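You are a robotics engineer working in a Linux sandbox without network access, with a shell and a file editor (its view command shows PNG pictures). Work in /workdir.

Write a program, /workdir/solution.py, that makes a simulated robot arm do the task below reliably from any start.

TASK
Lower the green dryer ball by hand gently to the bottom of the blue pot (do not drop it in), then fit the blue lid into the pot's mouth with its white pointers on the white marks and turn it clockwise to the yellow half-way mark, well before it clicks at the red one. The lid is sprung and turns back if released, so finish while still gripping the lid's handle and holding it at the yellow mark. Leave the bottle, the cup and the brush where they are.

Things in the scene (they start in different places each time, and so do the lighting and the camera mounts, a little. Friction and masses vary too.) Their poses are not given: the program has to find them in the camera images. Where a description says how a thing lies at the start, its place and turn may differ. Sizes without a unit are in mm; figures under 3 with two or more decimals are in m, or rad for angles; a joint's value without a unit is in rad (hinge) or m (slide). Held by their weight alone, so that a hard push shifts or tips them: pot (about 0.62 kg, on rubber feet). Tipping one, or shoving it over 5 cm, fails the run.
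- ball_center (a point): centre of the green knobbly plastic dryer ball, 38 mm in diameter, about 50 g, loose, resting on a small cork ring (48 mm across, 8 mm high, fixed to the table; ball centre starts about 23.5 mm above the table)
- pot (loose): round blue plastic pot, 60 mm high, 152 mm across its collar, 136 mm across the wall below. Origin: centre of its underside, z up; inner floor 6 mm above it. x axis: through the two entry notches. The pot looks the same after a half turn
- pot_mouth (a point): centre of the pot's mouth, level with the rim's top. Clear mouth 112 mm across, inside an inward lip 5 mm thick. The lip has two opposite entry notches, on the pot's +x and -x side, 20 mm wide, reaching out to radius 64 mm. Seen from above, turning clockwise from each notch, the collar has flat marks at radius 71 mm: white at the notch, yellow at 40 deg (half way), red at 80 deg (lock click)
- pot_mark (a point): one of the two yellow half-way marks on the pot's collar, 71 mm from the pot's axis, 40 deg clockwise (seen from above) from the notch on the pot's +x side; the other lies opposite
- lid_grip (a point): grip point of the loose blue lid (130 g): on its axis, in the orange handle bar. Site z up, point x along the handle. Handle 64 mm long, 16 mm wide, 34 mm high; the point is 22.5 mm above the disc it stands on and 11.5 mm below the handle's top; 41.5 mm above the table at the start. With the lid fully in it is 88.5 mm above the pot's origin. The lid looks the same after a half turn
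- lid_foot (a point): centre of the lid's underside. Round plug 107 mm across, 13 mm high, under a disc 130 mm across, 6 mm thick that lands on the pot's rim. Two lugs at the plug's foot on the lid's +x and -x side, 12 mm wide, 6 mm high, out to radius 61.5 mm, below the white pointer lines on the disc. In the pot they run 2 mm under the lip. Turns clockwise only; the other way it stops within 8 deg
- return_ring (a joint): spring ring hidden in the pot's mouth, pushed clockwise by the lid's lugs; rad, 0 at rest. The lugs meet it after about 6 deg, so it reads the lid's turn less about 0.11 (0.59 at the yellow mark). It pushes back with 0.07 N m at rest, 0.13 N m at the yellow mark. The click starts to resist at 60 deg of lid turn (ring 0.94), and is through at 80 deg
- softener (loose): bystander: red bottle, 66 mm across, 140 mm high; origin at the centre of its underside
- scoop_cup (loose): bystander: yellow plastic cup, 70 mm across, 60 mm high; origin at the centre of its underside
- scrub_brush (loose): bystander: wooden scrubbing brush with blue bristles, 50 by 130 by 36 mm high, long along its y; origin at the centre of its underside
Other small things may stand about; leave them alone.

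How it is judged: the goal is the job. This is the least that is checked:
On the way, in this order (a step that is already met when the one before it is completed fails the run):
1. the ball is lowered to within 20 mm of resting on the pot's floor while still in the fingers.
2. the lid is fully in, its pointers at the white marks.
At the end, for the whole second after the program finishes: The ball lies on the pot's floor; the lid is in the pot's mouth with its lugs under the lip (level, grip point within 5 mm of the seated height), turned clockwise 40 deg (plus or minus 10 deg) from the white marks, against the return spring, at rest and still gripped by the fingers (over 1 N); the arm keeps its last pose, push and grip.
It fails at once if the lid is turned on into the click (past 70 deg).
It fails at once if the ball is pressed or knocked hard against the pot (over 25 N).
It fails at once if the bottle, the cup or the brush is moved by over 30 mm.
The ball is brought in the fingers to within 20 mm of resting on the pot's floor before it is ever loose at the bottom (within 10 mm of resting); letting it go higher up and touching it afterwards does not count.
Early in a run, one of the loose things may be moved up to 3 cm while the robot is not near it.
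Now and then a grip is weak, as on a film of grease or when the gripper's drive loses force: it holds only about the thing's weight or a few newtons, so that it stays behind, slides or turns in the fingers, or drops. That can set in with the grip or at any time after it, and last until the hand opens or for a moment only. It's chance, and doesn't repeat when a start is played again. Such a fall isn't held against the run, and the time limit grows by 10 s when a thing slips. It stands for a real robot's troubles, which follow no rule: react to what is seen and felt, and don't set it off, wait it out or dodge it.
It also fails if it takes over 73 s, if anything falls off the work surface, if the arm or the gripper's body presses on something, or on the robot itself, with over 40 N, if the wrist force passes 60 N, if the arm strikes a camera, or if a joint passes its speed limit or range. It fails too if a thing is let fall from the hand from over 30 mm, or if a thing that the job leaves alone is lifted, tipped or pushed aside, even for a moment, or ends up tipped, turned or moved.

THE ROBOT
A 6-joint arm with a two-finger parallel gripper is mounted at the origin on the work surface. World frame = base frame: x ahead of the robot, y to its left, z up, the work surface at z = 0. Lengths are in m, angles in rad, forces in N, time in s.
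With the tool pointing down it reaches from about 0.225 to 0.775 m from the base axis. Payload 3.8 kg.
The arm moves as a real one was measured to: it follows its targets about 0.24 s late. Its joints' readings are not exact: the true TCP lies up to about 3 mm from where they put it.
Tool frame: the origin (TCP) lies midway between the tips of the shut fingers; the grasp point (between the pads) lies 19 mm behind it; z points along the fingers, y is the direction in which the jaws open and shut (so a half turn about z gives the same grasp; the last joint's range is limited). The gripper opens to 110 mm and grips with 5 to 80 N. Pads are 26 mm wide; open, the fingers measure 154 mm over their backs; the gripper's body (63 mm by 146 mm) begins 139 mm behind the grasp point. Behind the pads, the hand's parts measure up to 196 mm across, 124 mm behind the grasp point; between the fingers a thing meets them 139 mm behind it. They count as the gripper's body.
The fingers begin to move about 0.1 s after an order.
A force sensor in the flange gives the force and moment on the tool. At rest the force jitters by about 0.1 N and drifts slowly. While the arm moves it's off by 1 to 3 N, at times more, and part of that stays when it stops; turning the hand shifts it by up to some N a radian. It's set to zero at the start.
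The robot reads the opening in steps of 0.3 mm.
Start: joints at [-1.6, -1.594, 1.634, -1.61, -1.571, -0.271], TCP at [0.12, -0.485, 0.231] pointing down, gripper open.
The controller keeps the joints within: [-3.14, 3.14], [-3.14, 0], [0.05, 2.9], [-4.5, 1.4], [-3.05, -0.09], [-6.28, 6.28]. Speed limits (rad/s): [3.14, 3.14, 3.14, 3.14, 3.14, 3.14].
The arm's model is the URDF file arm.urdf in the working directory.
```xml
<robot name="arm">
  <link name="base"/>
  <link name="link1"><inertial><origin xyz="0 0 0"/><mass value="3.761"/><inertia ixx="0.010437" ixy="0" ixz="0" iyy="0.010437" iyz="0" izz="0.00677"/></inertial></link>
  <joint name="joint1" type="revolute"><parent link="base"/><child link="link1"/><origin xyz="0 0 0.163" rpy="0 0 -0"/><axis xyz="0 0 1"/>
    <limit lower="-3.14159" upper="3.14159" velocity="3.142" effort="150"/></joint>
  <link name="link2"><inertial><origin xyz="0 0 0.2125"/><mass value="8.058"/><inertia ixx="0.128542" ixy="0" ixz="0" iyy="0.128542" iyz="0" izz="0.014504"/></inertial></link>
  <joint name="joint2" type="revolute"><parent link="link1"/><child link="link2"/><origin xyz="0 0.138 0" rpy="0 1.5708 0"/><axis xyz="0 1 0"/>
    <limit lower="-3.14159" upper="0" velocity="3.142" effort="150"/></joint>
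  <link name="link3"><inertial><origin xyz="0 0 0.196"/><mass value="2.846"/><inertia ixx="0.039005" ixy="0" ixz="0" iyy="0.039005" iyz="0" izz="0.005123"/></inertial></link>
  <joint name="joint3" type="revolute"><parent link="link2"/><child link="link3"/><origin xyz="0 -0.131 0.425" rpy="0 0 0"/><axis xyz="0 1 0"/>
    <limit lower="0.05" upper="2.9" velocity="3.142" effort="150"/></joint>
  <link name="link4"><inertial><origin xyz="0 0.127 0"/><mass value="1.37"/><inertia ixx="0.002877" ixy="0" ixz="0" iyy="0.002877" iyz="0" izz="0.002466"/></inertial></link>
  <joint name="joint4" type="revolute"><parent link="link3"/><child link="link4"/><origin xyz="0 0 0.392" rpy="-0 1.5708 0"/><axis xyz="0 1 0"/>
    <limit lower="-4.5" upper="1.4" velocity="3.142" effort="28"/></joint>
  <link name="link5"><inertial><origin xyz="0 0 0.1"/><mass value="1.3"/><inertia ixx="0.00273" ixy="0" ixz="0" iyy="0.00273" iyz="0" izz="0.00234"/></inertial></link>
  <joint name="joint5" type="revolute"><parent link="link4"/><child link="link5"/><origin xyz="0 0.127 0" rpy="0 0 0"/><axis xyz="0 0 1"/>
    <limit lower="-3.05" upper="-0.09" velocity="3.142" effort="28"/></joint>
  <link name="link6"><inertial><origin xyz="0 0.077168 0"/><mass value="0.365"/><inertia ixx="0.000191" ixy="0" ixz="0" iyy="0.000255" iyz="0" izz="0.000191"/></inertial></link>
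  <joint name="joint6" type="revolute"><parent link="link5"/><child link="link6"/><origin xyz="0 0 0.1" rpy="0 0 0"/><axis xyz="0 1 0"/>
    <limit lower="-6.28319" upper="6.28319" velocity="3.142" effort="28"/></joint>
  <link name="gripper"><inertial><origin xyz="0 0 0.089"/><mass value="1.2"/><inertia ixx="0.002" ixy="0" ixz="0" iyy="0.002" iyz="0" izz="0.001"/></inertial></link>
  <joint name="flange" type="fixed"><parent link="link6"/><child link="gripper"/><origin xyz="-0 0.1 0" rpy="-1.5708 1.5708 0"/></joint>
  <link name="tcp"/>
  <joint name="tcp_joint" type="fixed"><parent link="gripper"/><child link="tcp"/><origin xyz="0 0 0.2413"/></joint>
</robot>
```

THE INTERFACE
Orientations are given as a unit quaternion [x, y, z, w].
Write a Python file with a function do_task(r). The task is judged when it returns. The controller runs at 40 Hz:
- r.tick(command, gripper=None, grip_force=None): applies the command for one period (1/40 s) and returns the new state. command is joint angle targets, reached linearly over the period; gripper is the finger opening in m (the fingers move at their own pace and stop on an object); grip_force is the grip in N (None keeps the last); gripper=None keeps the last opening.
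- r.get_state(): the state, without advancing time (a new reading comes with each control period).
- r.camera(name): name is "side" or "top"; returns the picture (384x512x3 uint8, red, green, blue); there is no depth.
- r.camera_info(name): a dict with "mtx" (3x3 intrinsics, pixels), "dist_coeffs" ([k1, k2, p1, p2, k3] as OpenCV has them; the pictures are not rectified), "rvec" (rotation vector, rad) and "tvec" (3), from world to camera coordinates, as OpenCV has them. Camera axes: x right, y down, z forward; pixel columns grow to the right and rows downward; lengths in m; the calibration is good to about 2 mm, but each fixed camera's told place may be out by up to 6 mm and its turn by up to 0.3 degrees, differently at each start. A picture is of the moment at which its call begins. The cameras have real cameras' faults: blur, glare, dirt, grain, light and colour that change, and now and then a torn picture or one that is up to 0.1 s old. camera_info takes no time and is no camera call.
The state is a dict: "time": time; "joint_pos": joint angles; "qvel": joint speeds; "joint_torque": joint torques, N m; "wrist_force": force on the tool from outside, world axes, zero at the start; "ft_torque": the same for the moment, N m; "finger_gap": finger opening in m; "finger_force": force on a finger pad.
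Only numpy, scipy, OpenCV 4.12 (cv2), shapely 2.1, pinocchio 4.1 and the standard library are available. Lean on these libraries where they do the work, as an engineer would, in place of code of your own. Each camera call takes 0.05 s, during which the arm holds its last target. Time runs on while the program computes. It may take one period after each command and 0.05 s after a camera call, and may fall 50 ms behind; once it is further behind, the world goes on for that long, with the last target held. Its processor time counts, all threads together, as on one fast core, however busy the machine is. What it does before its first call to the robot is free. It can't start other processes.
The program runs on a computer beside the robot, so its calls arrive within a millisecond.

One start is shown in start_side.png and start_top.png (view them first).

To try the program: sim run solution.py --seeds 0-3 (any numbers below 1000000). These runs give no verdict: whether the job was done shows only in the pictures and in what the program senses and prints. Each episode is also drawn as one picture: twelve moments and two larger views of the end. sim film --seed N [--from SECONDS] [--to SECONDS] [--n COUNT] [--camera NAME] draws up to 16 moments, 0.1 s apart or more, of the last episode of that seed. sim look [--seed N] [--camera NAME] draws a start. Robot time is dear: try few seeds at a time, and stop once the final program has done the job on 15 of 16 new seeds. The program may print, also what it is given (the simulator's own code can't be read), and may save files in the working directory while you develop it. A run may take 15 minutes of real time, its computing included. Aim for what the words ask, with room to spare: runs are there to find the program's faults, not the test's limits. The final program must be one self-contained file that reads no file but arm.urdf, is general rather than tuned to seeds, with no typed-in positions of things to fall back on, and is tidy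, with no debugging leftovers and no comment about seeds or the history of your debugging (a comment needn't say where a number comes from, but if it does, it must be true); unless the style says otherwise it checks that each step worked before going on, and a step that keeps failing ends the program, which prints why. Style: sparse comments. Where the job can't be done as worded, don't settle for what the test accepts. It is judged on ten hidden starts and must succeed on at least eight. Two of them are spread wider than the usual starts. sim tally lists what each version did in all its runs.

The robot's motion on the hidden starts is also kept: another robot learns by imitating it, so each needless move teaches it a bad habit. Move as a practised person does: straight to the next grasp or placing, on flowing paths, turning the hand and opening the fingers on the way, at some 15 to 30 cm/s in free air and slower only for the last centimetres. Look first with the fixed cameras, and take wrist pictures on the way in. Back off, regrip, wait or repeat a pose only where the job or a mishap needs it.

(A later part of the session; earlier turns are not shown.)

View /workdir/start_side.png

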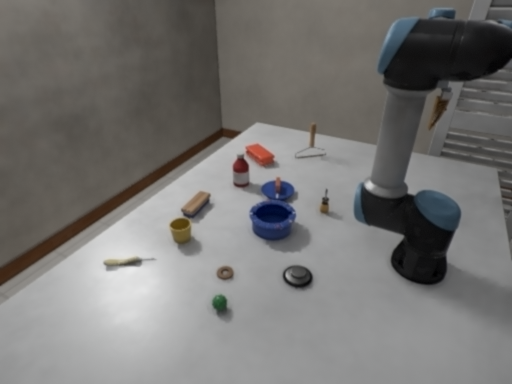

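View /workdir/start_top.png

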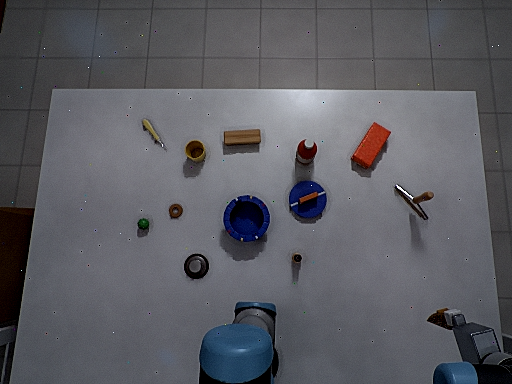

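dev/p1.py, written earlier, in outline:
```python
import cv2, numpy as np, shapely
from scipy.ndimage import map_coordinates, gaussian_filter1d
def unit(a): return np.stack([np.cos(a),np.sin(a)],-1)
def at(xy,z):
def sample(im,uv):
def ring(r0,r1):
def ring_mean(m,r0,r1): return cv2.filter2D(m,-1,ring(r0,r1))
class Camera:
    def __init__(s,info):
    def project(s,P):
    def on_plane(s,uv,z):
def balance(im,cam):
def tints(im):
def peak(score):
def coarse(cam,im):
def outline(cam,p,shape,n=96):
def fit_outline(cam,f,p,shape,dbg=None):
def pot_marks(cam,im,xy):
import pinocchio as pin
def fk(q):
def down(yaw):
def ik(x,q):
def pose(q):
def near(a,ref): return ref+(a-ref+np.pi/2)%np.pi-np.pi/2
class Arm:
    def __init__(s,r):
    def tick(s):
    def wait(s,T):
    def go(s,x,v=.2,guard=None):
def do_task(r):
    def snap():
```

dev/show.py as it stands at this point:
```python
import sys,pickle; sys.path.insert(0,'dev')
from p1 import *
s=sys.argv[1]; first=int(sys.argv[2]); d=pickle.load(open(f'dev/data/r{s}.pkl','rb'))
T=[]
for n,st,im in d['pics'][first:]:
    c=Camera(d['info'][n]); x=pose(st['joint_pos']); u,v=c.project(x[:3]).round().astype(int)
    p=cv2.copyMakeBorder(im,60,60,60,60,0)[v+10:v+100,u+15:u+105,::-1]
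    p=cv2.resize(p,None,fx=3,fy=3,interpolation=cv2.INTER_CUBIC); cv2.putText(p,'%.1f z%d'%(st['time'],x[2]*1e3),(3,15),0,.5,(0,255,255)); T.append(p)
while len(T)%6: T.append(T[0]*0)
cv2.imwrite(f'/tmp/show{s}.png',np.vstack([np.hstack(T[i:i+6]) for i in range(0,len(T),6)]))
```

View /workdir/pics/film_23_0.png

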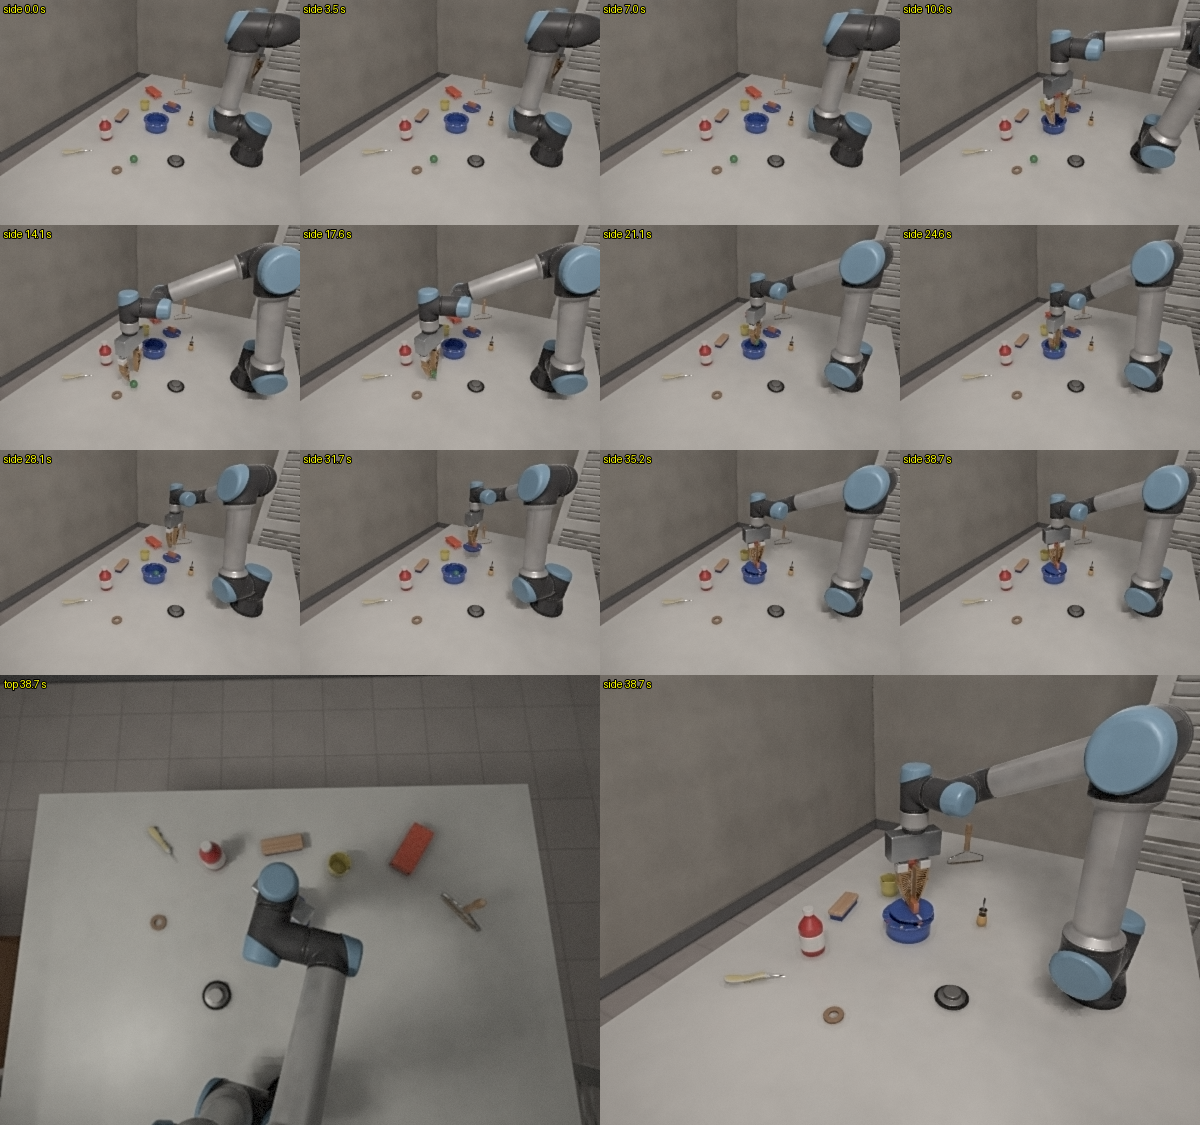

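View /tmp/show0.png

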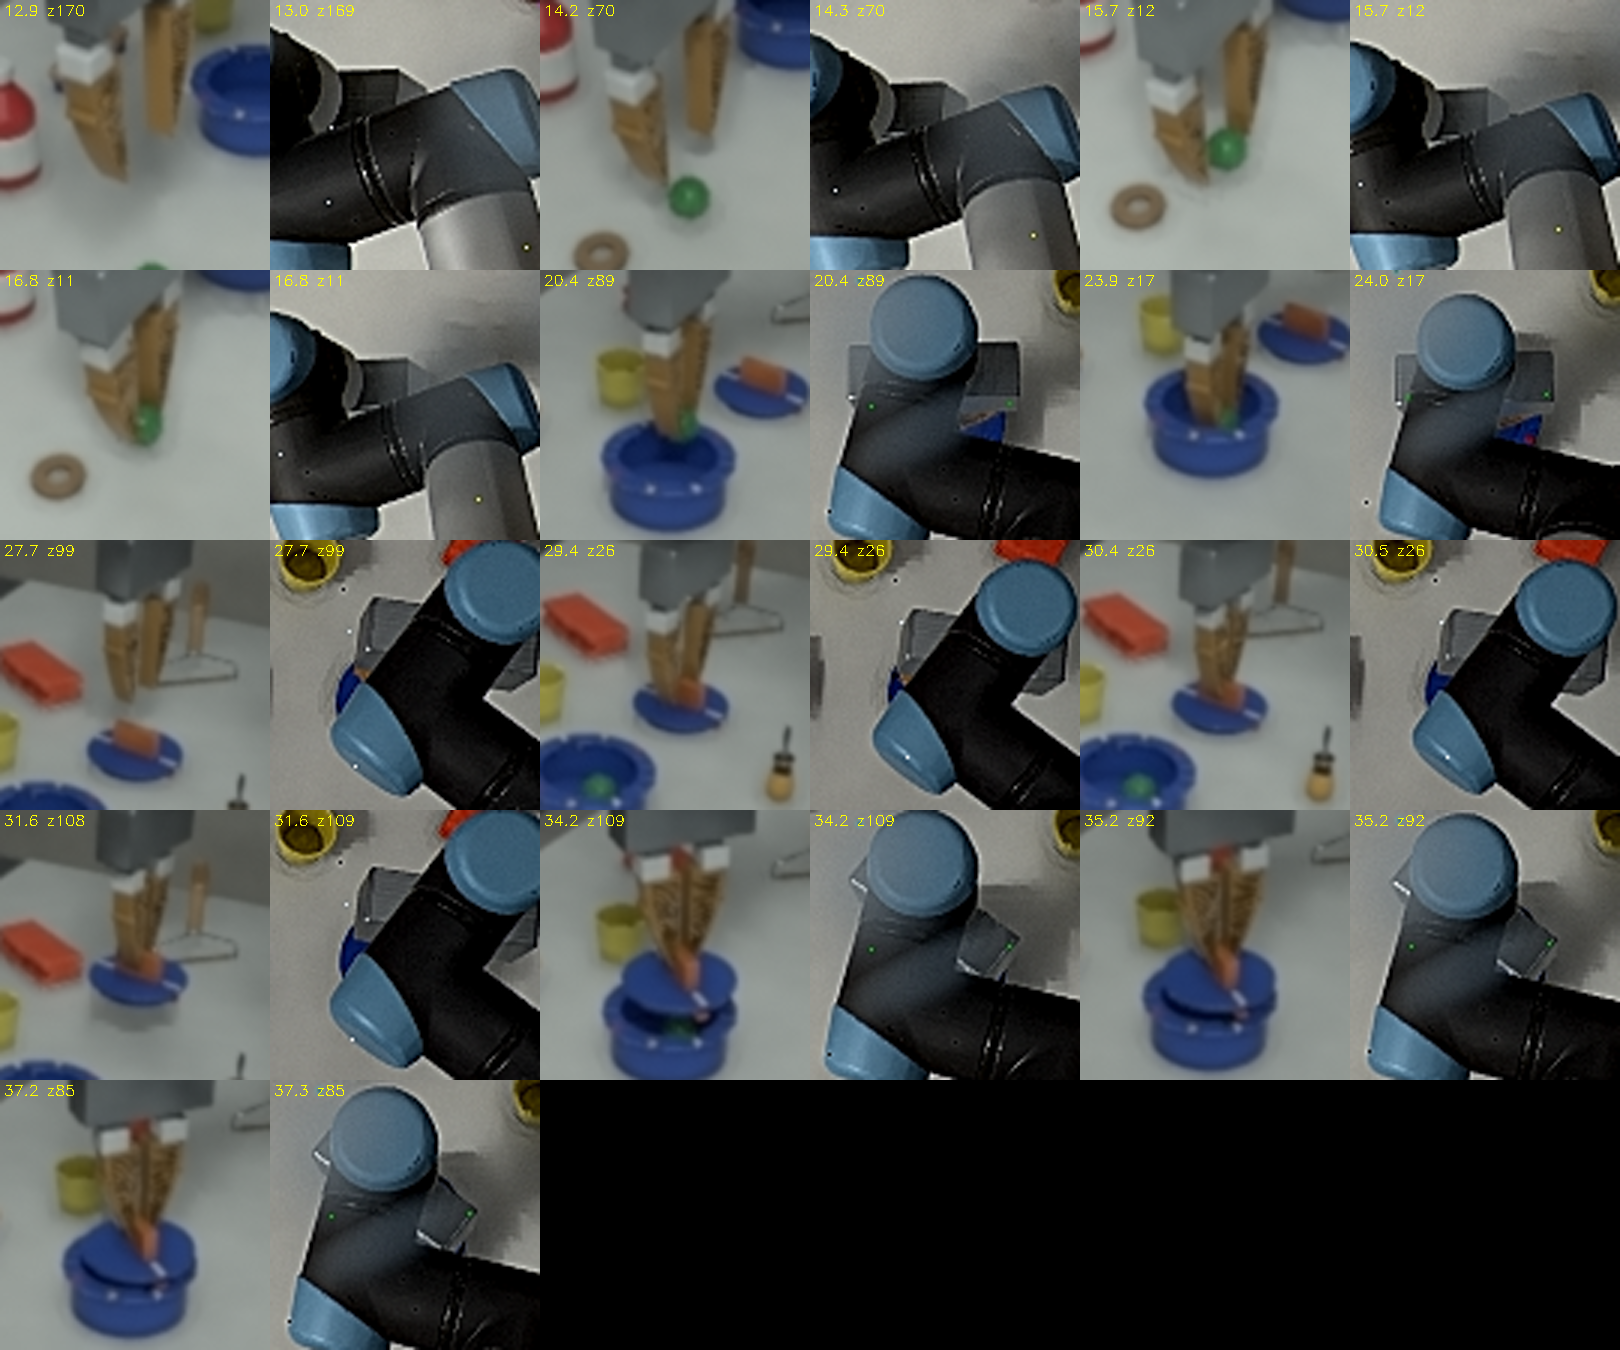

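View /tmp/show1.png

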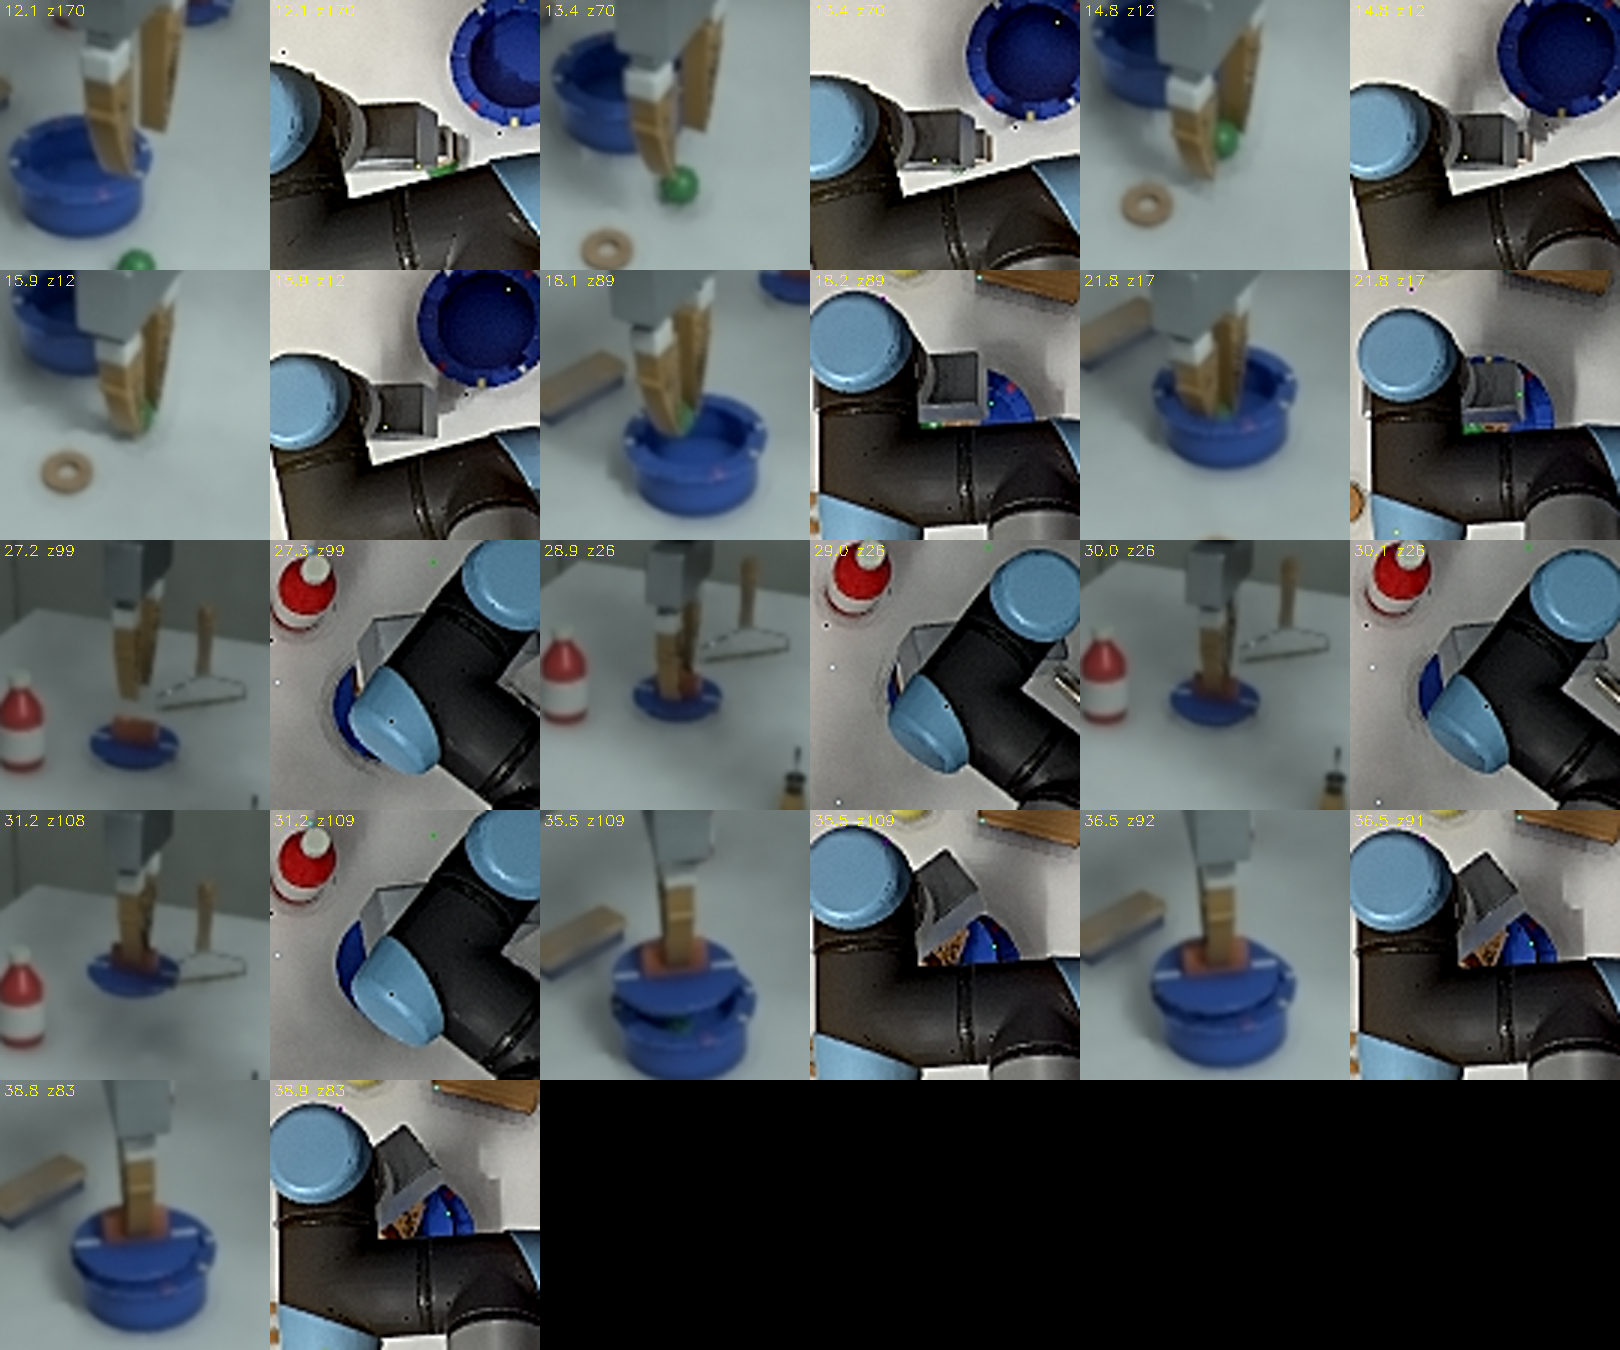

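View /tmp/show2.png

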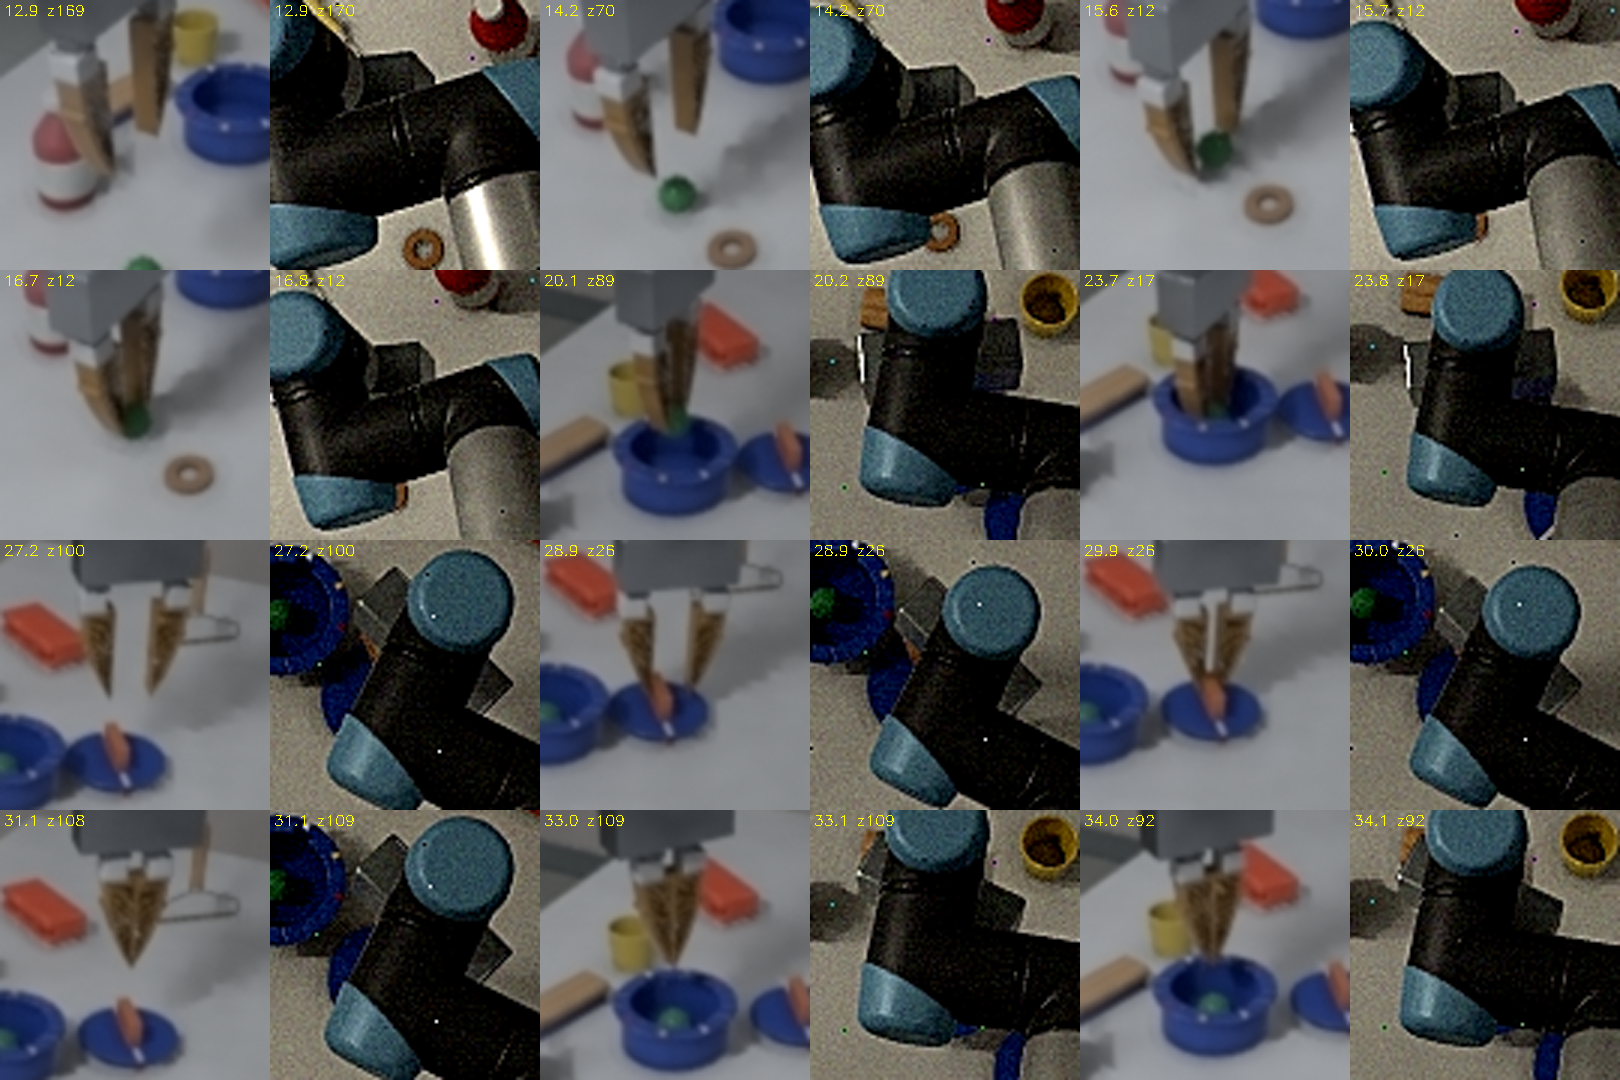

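```bash
cd /workdir; cat > dev/plot.py <<'E'
import sys,pickle; sys.path.insert(0,'dev')
import numpy as np, cv2
from p1 import pose
def load(s):
    d=pickle.load(open(f'dev/data/r{s}.pkl','rb')); L=d['log']
    g=lambda k: np.array([l[3][k] for l in L])
    return dict(t=g('time'),cmd=np.array([pose(l[0]) for l in L]),x=np.array([pose(l[3]['joint_pos']) for l in L]),F=g('wrist_force'),M=g('ft_torque'),gap=g('finger_gap'),ff=g('finger_force'),q=g('joint_pos'),qc=np.array([l[0] for l in L]),d=d)
def plot(t,rows,name,W=1500,H=190):
    out=[]
    for title,Y in rows:
        Y=np.asarray(Y).reshape(len(t),-1); im=np.full((H,W,3),255,np.uint8); lo,hi=Y.min(),Y.max()+1e-9
        X=lambda a:(60+(a-t[0])/(t[-1]-t[0])*(W-70)); Z=lambda v:H-12-(v-lo)/(hi-lo)*(H-28)
        st=1 if t[-1]-t[0]>6 else .25
        for a in np.arange(np.ceil(t[0]),t[-1],st): cv2.line(im,(int(X(a)),0),(int(X(a)),H),(225,)*3); cv2.putText(im,'%g'%a,(int(X(a)),H-2),0,.35,(0,0,0))
        for v in np.linspace(lo,hi,5): cv2.line(im,(60,int(Z(v))),(W,int(Z(v))),(225,)*3); cv2.putText(im,'%.3g'%v,(2,int(Z(v))),0,.4,(0,0,0))
        for k in range(Y.shape[1]): cv2.polylines(im,[np.c_[X(t),Z(Y[:,k])].astype(np.int32)],False,[(0,0,220),(0,150,0),(220,0,0),(0,0,0),(200,0,200),(0,160,200)][k],1,cv2.LINE_AA)
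        cv2.putText(im,title,(70,12),0,.45,(0,0,0)); out.append(im)
    cv2.imwrite(name,np.vstack(out))
if __name__=='__main__':
    s=sys.argv[1]; D=load(s); t=D['t']; m=np.ones(len(t),bool)
    if len(sys.argv)>2: m=(t>float(sys.argv[2]))&(t<float(sys.argv[3]))
    v=np.linalg.norm(np.gradient(D['x'][:,:3],t,axis=0),axis=1)
    plot(t[m],[('z cmd, z',np.c_[D['cmd'][m,2],D['x'][m,2]]*1e3),('speed, yawrate/10',np.c_[v,np.abs(np.gradient(np.unwrap(D['x'][:,3]),t))/10][m]),('F',D['F'][m]),('M',D['M'][m]),('gap mm, finger force',np.c_[D['gap']*1e3,D['ff']][m])],f'/tmp/plot{s}.png')
E
for s in 0 1 2; do python3 dev/plot.py $s; done; python3 - <<'E'
import sys; sys.path.insert(0,'dev')
from plot import *
np.set_printoptions(precision=2,suppress=True,linewidth=200)
D=load(0); t=D['t']
for a,b in((15.6,16.6),(23.1,23.9),(35.9,36.9)):
  for i in np.where((t>a)&(t<b))[0]: print('%.3f'%t[i],'%.2f %.2f'%(D['cmd'][i,2]*1e3,D['x'][i,2]*1e3),D['F'][i],D['M'][i],'%.1f %.1f'%(D['gap'][i]*1e3,D['ff'][i]))
  print()
# impulse response
dq=np.diff(D['qc'],axis=0); dy=np.diff(D['q'],axis=0)
for j in (0,1,5):
  A=np.array([dq[i-24:i+1,j][::-1] for i in range(24,len(dq))]); h=np.linalg.solve(A.T@A+1e-7*np.eye(25),A.T@dy[24:,j]); print(h,h.sum(),h@np.arange(25)/40)
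E
```

View /tmp/plot1.png

View /tmp/plot2.png

```text
15.625 12.00 12.52 [-9.02 -4.7  -0.21] [-0.17  0.33 -0.06] 70.1 0.0
15.650 12.00 12.42 [-8.92 -5.19 -0.39] [-0.16  0.32 -0.07] 70.1 0.0
15.675 12.00 12.34 [-8.84 -4.88 -0.15] [-0.16  0.32 -0.08] 70.1 0.0
15.800 12.00 12.12 [-9.21 -4.46 -0.42] [-0.15  0.33 -0.06] 70.1 0.0
15.825 12.00 12.09 [-9.3  -4.58 -0.55] [-0.15  0.33 -0.09] 70.1 0.0
15.850 12.00 12.08 [-9.4  -4.41 -0.03] [-0.16  0.33 -0.08] 70.1 0.0
15.875 12.00 12.07 [-9.39 -4.57  0.1 ] [-0.15  0.34 -0.07] 70.1 0.0
15.900 12.00 12.05 [-9.24 -4.51 -0.33] [-0.14  0.35 -0.09] 66.8 0.0
15.925 12.00 12.04 [-9.38 -4.29 -0.54] [-0.15  0.33 -0.08] 61.0 0.0
15.950 12.00 12.04 [-9.29 -4.17 -0.18] [-0.15  0.33 -0.07] 53.1 0.0
15.975 12.00 12.02 [-9.42 -3.87 -0.17] [-0.12  0.33 -0.07] 44.0 0.0
16.000 12.00 12.02 [-9.87  0.    0.36] [ 0.39  0.49 -0.06] 34.6 15.1
16.025 12.00 12.01 [-8.74 -4.73 -0.43] [-0.19  0.25 -0.07] 34.9 15.0
16.050 12.00 11.99 [-9.56 -4.33 -0.57] [-0.13  0.33 -0.08] 34.9 15.0
16.075 12.00 11.99 [-9.47 -4.32 -0.25] [-0.14  0.32 -0.09] 34.9 15.0
16.100 12.00 11.98 [-8.96 -4.21 -0.12] [-0.14  0.33 -0.09] 34.9 15.0
16.125 12.00 11.98 [-9.11 -4.28 -0.66] [-0.14  0.33 -0.07] 34.9 15.0
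16.150 12.00 11.98 [-9.44 -4.43 -0.45] [-0.15  0.35 -0.07] 34.9 15.0
16.175 12.00 11.98 [-9.44 -4.33 -0.26] [-0.14  0.32 -0.08] 34.9 15.0
16.200 12.00 11.98 [-9.3  -4.41 -0.49] [-0.15  0.33 -0.07] 34.9 15.0
16.225 12.00 11.98 [-9.25 -4.26 -0.53] [-0.14  0.33 -0.08] 34.9 15.0
16.250 12.00 11.98 [-9.29 -4.31 -0.51] [-0.13  0.34 -0.08] 34.9 15.0
16.275 12.00 11.98 [-9.4  -4.31 -0.2 ] [-0.13  0.34 -0.07] 34.9 15.0
16.300 12.00 11.97 [-9.19 -4.49 -0.57] [-0.13  0.34 -0.08] 34.9 15.0
16.325 12.00 11.98 [-9.6  -4.37 -0.24] [-0.13  0.34 -0.09] 34.9 15.0
16.350 12.00 11.98 [-9.34 -4.17 -0.3 ] [-0.13  0.34 -0.07] 34.9 15.0
16.375 12.00 11.98 [-9.58 -4.51 -0.63] [-0.14  0.33 -0.08] 34.9 15.0
16.400 12.00 11.98 [-9.59 -4.42 -0.47] [-0.13  0.32 -0.1 ] 34.9 15.0
16.425 12.00 11.98 [-9.39 -4.11 -0.23] [-0.14  0.34 -0.08] 34.9 15.0
16.450 12.00 11.98 [-9.41 -4.25 -0.5 ] [-0.13  0.32 -0.07] 34.9 15.0
16.475 12.00 11.98 [-9.45 -4.   -0.43] [-0.15  0.34 -0.08] 34.9 15.0
16.500 12.00 11.98 [-9.35 -4.22 -0.57] [-0.14  0.32 -0.09] 34.9 15.0
16.525 12.00 11.97 [-9.48 -4.12 -0.13] [-0.14  0.33 -0.08] 34.9 15.0
16.550 12.00 11.98 [-9.55 -4.01 -0.24] [-0.15  0.34 -0.06] 34.9 15.0
16.575 12.00 11.98 [-9.46 -4.24 -0.41] [-0.14  0.34 -0.07] 34.9 15.0

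23.125 18.40 20.08 [-10.07  -5.32   0.15] [-0.18  0.35 -0.09] 34.9 15.0
23.150 18.21 19.89 [-9.62 -4.91 -0.88] [-0.18  0.34 -0.08] 34.9 15.0
23.175 18.02 19.71 [-10.26  -4.79  -0.9 ] [-0.16  0.36 -0.09] 34.9 15.0
23.200 17.84 19.52 [-10.7   -4.41  -0.55] [-0.14  0.36 -0.09] 34.9 15.0
23.225 17.65 19.33 [-10.64  -4.06  -0.27] [-0.15  0.37 -0.1 ] 34.9 15.0
23.250 17.46 19.14 [-10.21  -4.57  -0.32] [-0.15  0.35 -0.1 ] 34.9 15.0
23.275 17.27 18.95 [-10.31  -4.25  -0.94] [-0.16  0.37 -0.08] 34.9 15.0
23.300 17.08 18.77 [-9.93 -4.25 -0.38] [-0.15  0.34 -0.08] 34.9 15.0
23.325 16.89 18.57 [-10.05  -4.39  -0.69] [-0.15  0.34 -0.09] 34.9 15.0
23.350 16.71 18.39 [-9.86 -4.27  0.35] [-0.14  0.39 -0.08] 34.9 15.0
23.375 16.52 18.24 [-10.36  -4.07   2.66] [-0.07  0.47 -0.09] 34.9 15.0
23.400 16.52 18.14 [-10.38  -4.13   4.73] [-0.    0.54 -0.08] 34.9 15.0
23.425 16.52 18.06 [-10.43  -3.96   6.52] [ 0.06  0.64 -0.08] 34.9 15.0
23.450 16.52 17.98 [-11.25  -3.61   8.23] [ 0.15  0.76 -0.09] 34.9 15.0
23.475 16.52 17.91 [-11.11  -3.8    9.33] [ 0.15  0.82 -0.1 ] 34.9 15.0
23.500 16.52 17.85 [-11.04  -3.54  10.  ] [ 0.14  0.82 -0.09] 34.9 15.0
23.525 16.52 17.79 [-11.16  -3.43  10.84] [ 0.14  0.81 -0.09] 34.9 15.0
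23.550 16.52 17.74 [-11.02  -3.71  11.7 ] [ 0.13  0.84 -0.08] 34.9 15.0
23.575 16.52 17.69 [-11.08  -3.92  11.93] [ 0.13  0.86 -0.09] 34.9 15.0
23.600 16.52 17.65 [-11.    -3.88  12.29] [ 0.15  0.88 -0.09] 34.9 15.0
23.625 16.52 17.62 [-11.17  -4.38  12.08] [ 0.14  0.88 -0.09] 34.9 15.0
23.650 16.52 17.60 [-11.43  -4.61  12.61] [ 0.14  0.87 -0.09] 34.9 15.0
23.675 16.52 17.57 [-11.68  -4.44  13.48] [ 0.17  0.92 -0.08] 34.9 15.0
23.700 16.52 17.55 [-11.47  -4.16  13.68] [ 0.18  0.91 -0.09] 34.9 15.0
23.725 16.52 17.54 [-11.59  -4.33  13.5 ] [ 0.15  0.9  -0.09] 34.9 15.0
23.750 16.52 17.53 [-11.96  -3.98  13.49] [ 0.19  0.92 -0.09] 34.9 15.0
23.775 16.52 17.52 [-11.51  -4.08  13.85] [ 0.17  0.92 -0.09] 34.9 15.0
23.800 16.52 17.52 [-11.4   -4.3   13.58] [ 0.14  0.89 -0.09] 34.9 15.0
23.825 16.52 17.50 [-11.26  -4.02  13.94] [ 0.17  0.91 -0.09] 34.9 15.0
23.850 16.52 17.49 [-11.47  -4.08  13.59] [ 0.18  0.92 -0.08] 34.9 15.0
23.875 16.52 17.50 [-11.53  -4.11  14.68] [ 0.18  0.91 -0.08] 34.9 15.0

35.925 87.11 88.71 [-6.45 -0.94 -0.85] [-0.02  0.24 -0.03] 14.0 40.0
35.950 86.92 88.52 [-6.06 -0.33 -0.52] [-0.02  0.23 -0.03] 14.0 40.0
35.975 86.74 88.34 [-5.87 -1.   -0.52] [-0.03  0.22 -0.04] 14.0 40.0
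36.000 86.55 88.15 [-6.07 -0.65  0.04] [-0.01  0.22 -0.02] 14.0 40.0
36.025 86.36 87.96 [-5.94 -1.22  0.41] [-0.04  0.22 -0.04] 14.0 40.0
36.050 86.17 87.78 [-5.58 -0.92 -0.34] [-0.03  0.22 -0.01] 14.0 40.0
36.075 85.98 87.59 [-5.54 -0.64 -0.58] [-0.02  0.2  -0.03] 14.0 40.0
36.100 85.79 87.41 [-5.65 -0.61 -0.36] [-0.02  0.2  -0.02] 14.0 40.0
36.125 85.61 87.21 [-5.39 -0.72 -0.6 ] [-0.03  0.2  -0.03] 14.0 40.0
36.150 85.42 87.03 [-5.77 -0.44 -0.59] [-0.    0.2  -0.03] 14.0 40.0
36.175 85.23 86.84 [-5.09 -0.46 -0.43] [-0.02  0.19 -0.03] 14.0 40.0
36.200 85.04 86.65 [-5.22 -0.71 -0.45] [-0.03  0.17 -0.03] 14.0 40.0
36.225 84.85 86.49 [-4.53 -0.26  1.33] [ 0.    0.2  -0.03] 14.0 40.0
36.250 84.67 86.39 [-6.67  0.43  5.69] [ 0.22  0.83 -0.02] 14.0 40.0
36.275 84.67 86.33 [-7.61  1.06  8.01] [ 0.32  1.16 -0.01] 14.0 40.0
36.300 84.67 86.28 [-8.17  1.11  9.32] [ 0.29  1.23 -0.03] 14.0 40.0
36.325 84.67 86.22 [-8.74  1.07 11.06] [ 0.36  1.38 -0.03] 14.0 40.0
36.350 84.67 86.18 [-9.6   0.81 12.7 ] [ 0.4   1.54 -0.03] 14.0 40.0
36.375 84.67 86.13 [-9.73  0.94 14.35] [ 0.4   1.66 -0.04] 14.0 40.0
36.400 84.67 86.09 [-9.86  1.36 14.83] [ 0.44  1.73 -0.04] 14.0 40.0
36.425 84.67 86.06 [-10.7    1.33  15.7 ] [ 0.46  1.81 -0.04] 14.0 40.0
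36.450 84.67 86.03 [-10.66   1.44  16.52] [ 0.49  1.89 -0.04] 14.0 40.0
36.475 84.67 86.01 [-10.35   1.75  16.95] [ 0.48  1.94 -0.05] 14.0 40.0
36.500 84.67 85.98 [-10.95   2.03  17.63] [ 0.54  2.03 -0.05] 14.0 40.0
36.525 84.67 85.97 [-11.21   1.91  18.11] [ 0.55  2.07 -0.04] 14.0 40.0
36.550 84.67 85.95 [-11.2    2.17  18.57] [ 0.57  2.14 -0.05] 14.0 40.0
36.575 84.67 85.94 [-11.59   2.15  18.79] [ 0.59  2.18 -0.04] 14.0 40.0
36.600 84.67 85.93 [-11.4    2.15  19.  ] [ 0.57  2.19 -0.05] 14.0 40.0
36.625 84.67 85.92 [-11.92   2.09  19.  ] [ 0.6   2.23 -0.05] 14.0 40.0
36.650 84.67 85.91 [-11.88   2.16  19.25] [ 0.63  2.25 -0.05] 14.0 40.0
36.675 84.67 85.91 [-11.71   2.17  19.78] [ 0.61  2.27 -0.05] 14.0 40.0
36.700 84.67 85.91 [-11.99   2.15  20.  ] [ 0.62  2.29 -0.06] 14.0 40.0
36.725 84.67 85.90 [-12.07   2.11  19.67] [ 0.63  2.32 -0.05] 14.0 40.0
36.750 84.67 85.90 [-12.26   2.    19.95] [ 0.62  2.34 -0.03] 14.0 40.0
36.775 84.67 85.90 [-12.09   2.32  19.92] [ 0.63  2.34 -0.07] 14.0 40.0
36.800 84.67 85.90 [-12.13   2.34  20.18] [ 0.64  2.34 -0.05] 14.0 40.0
36.825 84.67 85.90 [-11.87   2.47  20.18] [ 0.62  2.35 -0.05] 14.0 40.0
36.850 84.67 85.89 [-12.27   2.3   20.36] [ 0.64  2.37 -0.04] 14.0 40.0
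36.875 84.67 85.89 [-12.44   2.07  20.09] [ 0.64  2.37 -0.04] 14.0 40.0

[-0.01  0.02  0.04  0.06  0.07  0.08  0.09  0.1   0.1   0.09  0.06  0.04  0.04  0.05  0.07  0.08  0.04 -0.04 -0.05 -0.02  0.    0.01  0.01  0.02  0.07] 0.9998860615451687 0.22897385334315307
[-0.01 -0.01  0.04  0.07  0.06  0.1   0.11  0.09  0.09  0.06  0.07  0.05  0.04  0.01  0.04  0.07  0.08 -0.08 -0.03  0.05  0.05  0.03 -0.03 -0.13  0.14] 0.9987538767040227 0.22791190646573595
[-0.01  0.01  0.04  0.06  0.07  0.09  0.11  0.11  0.09  0.06  0.03  0.02  0.03  0.06  0.11  0.13  0.06 -0.09 -0.1  -0.03  0.02  0.03  0.01  0.01  0.07] 0.9998228161028239 0.22892048374782484
```

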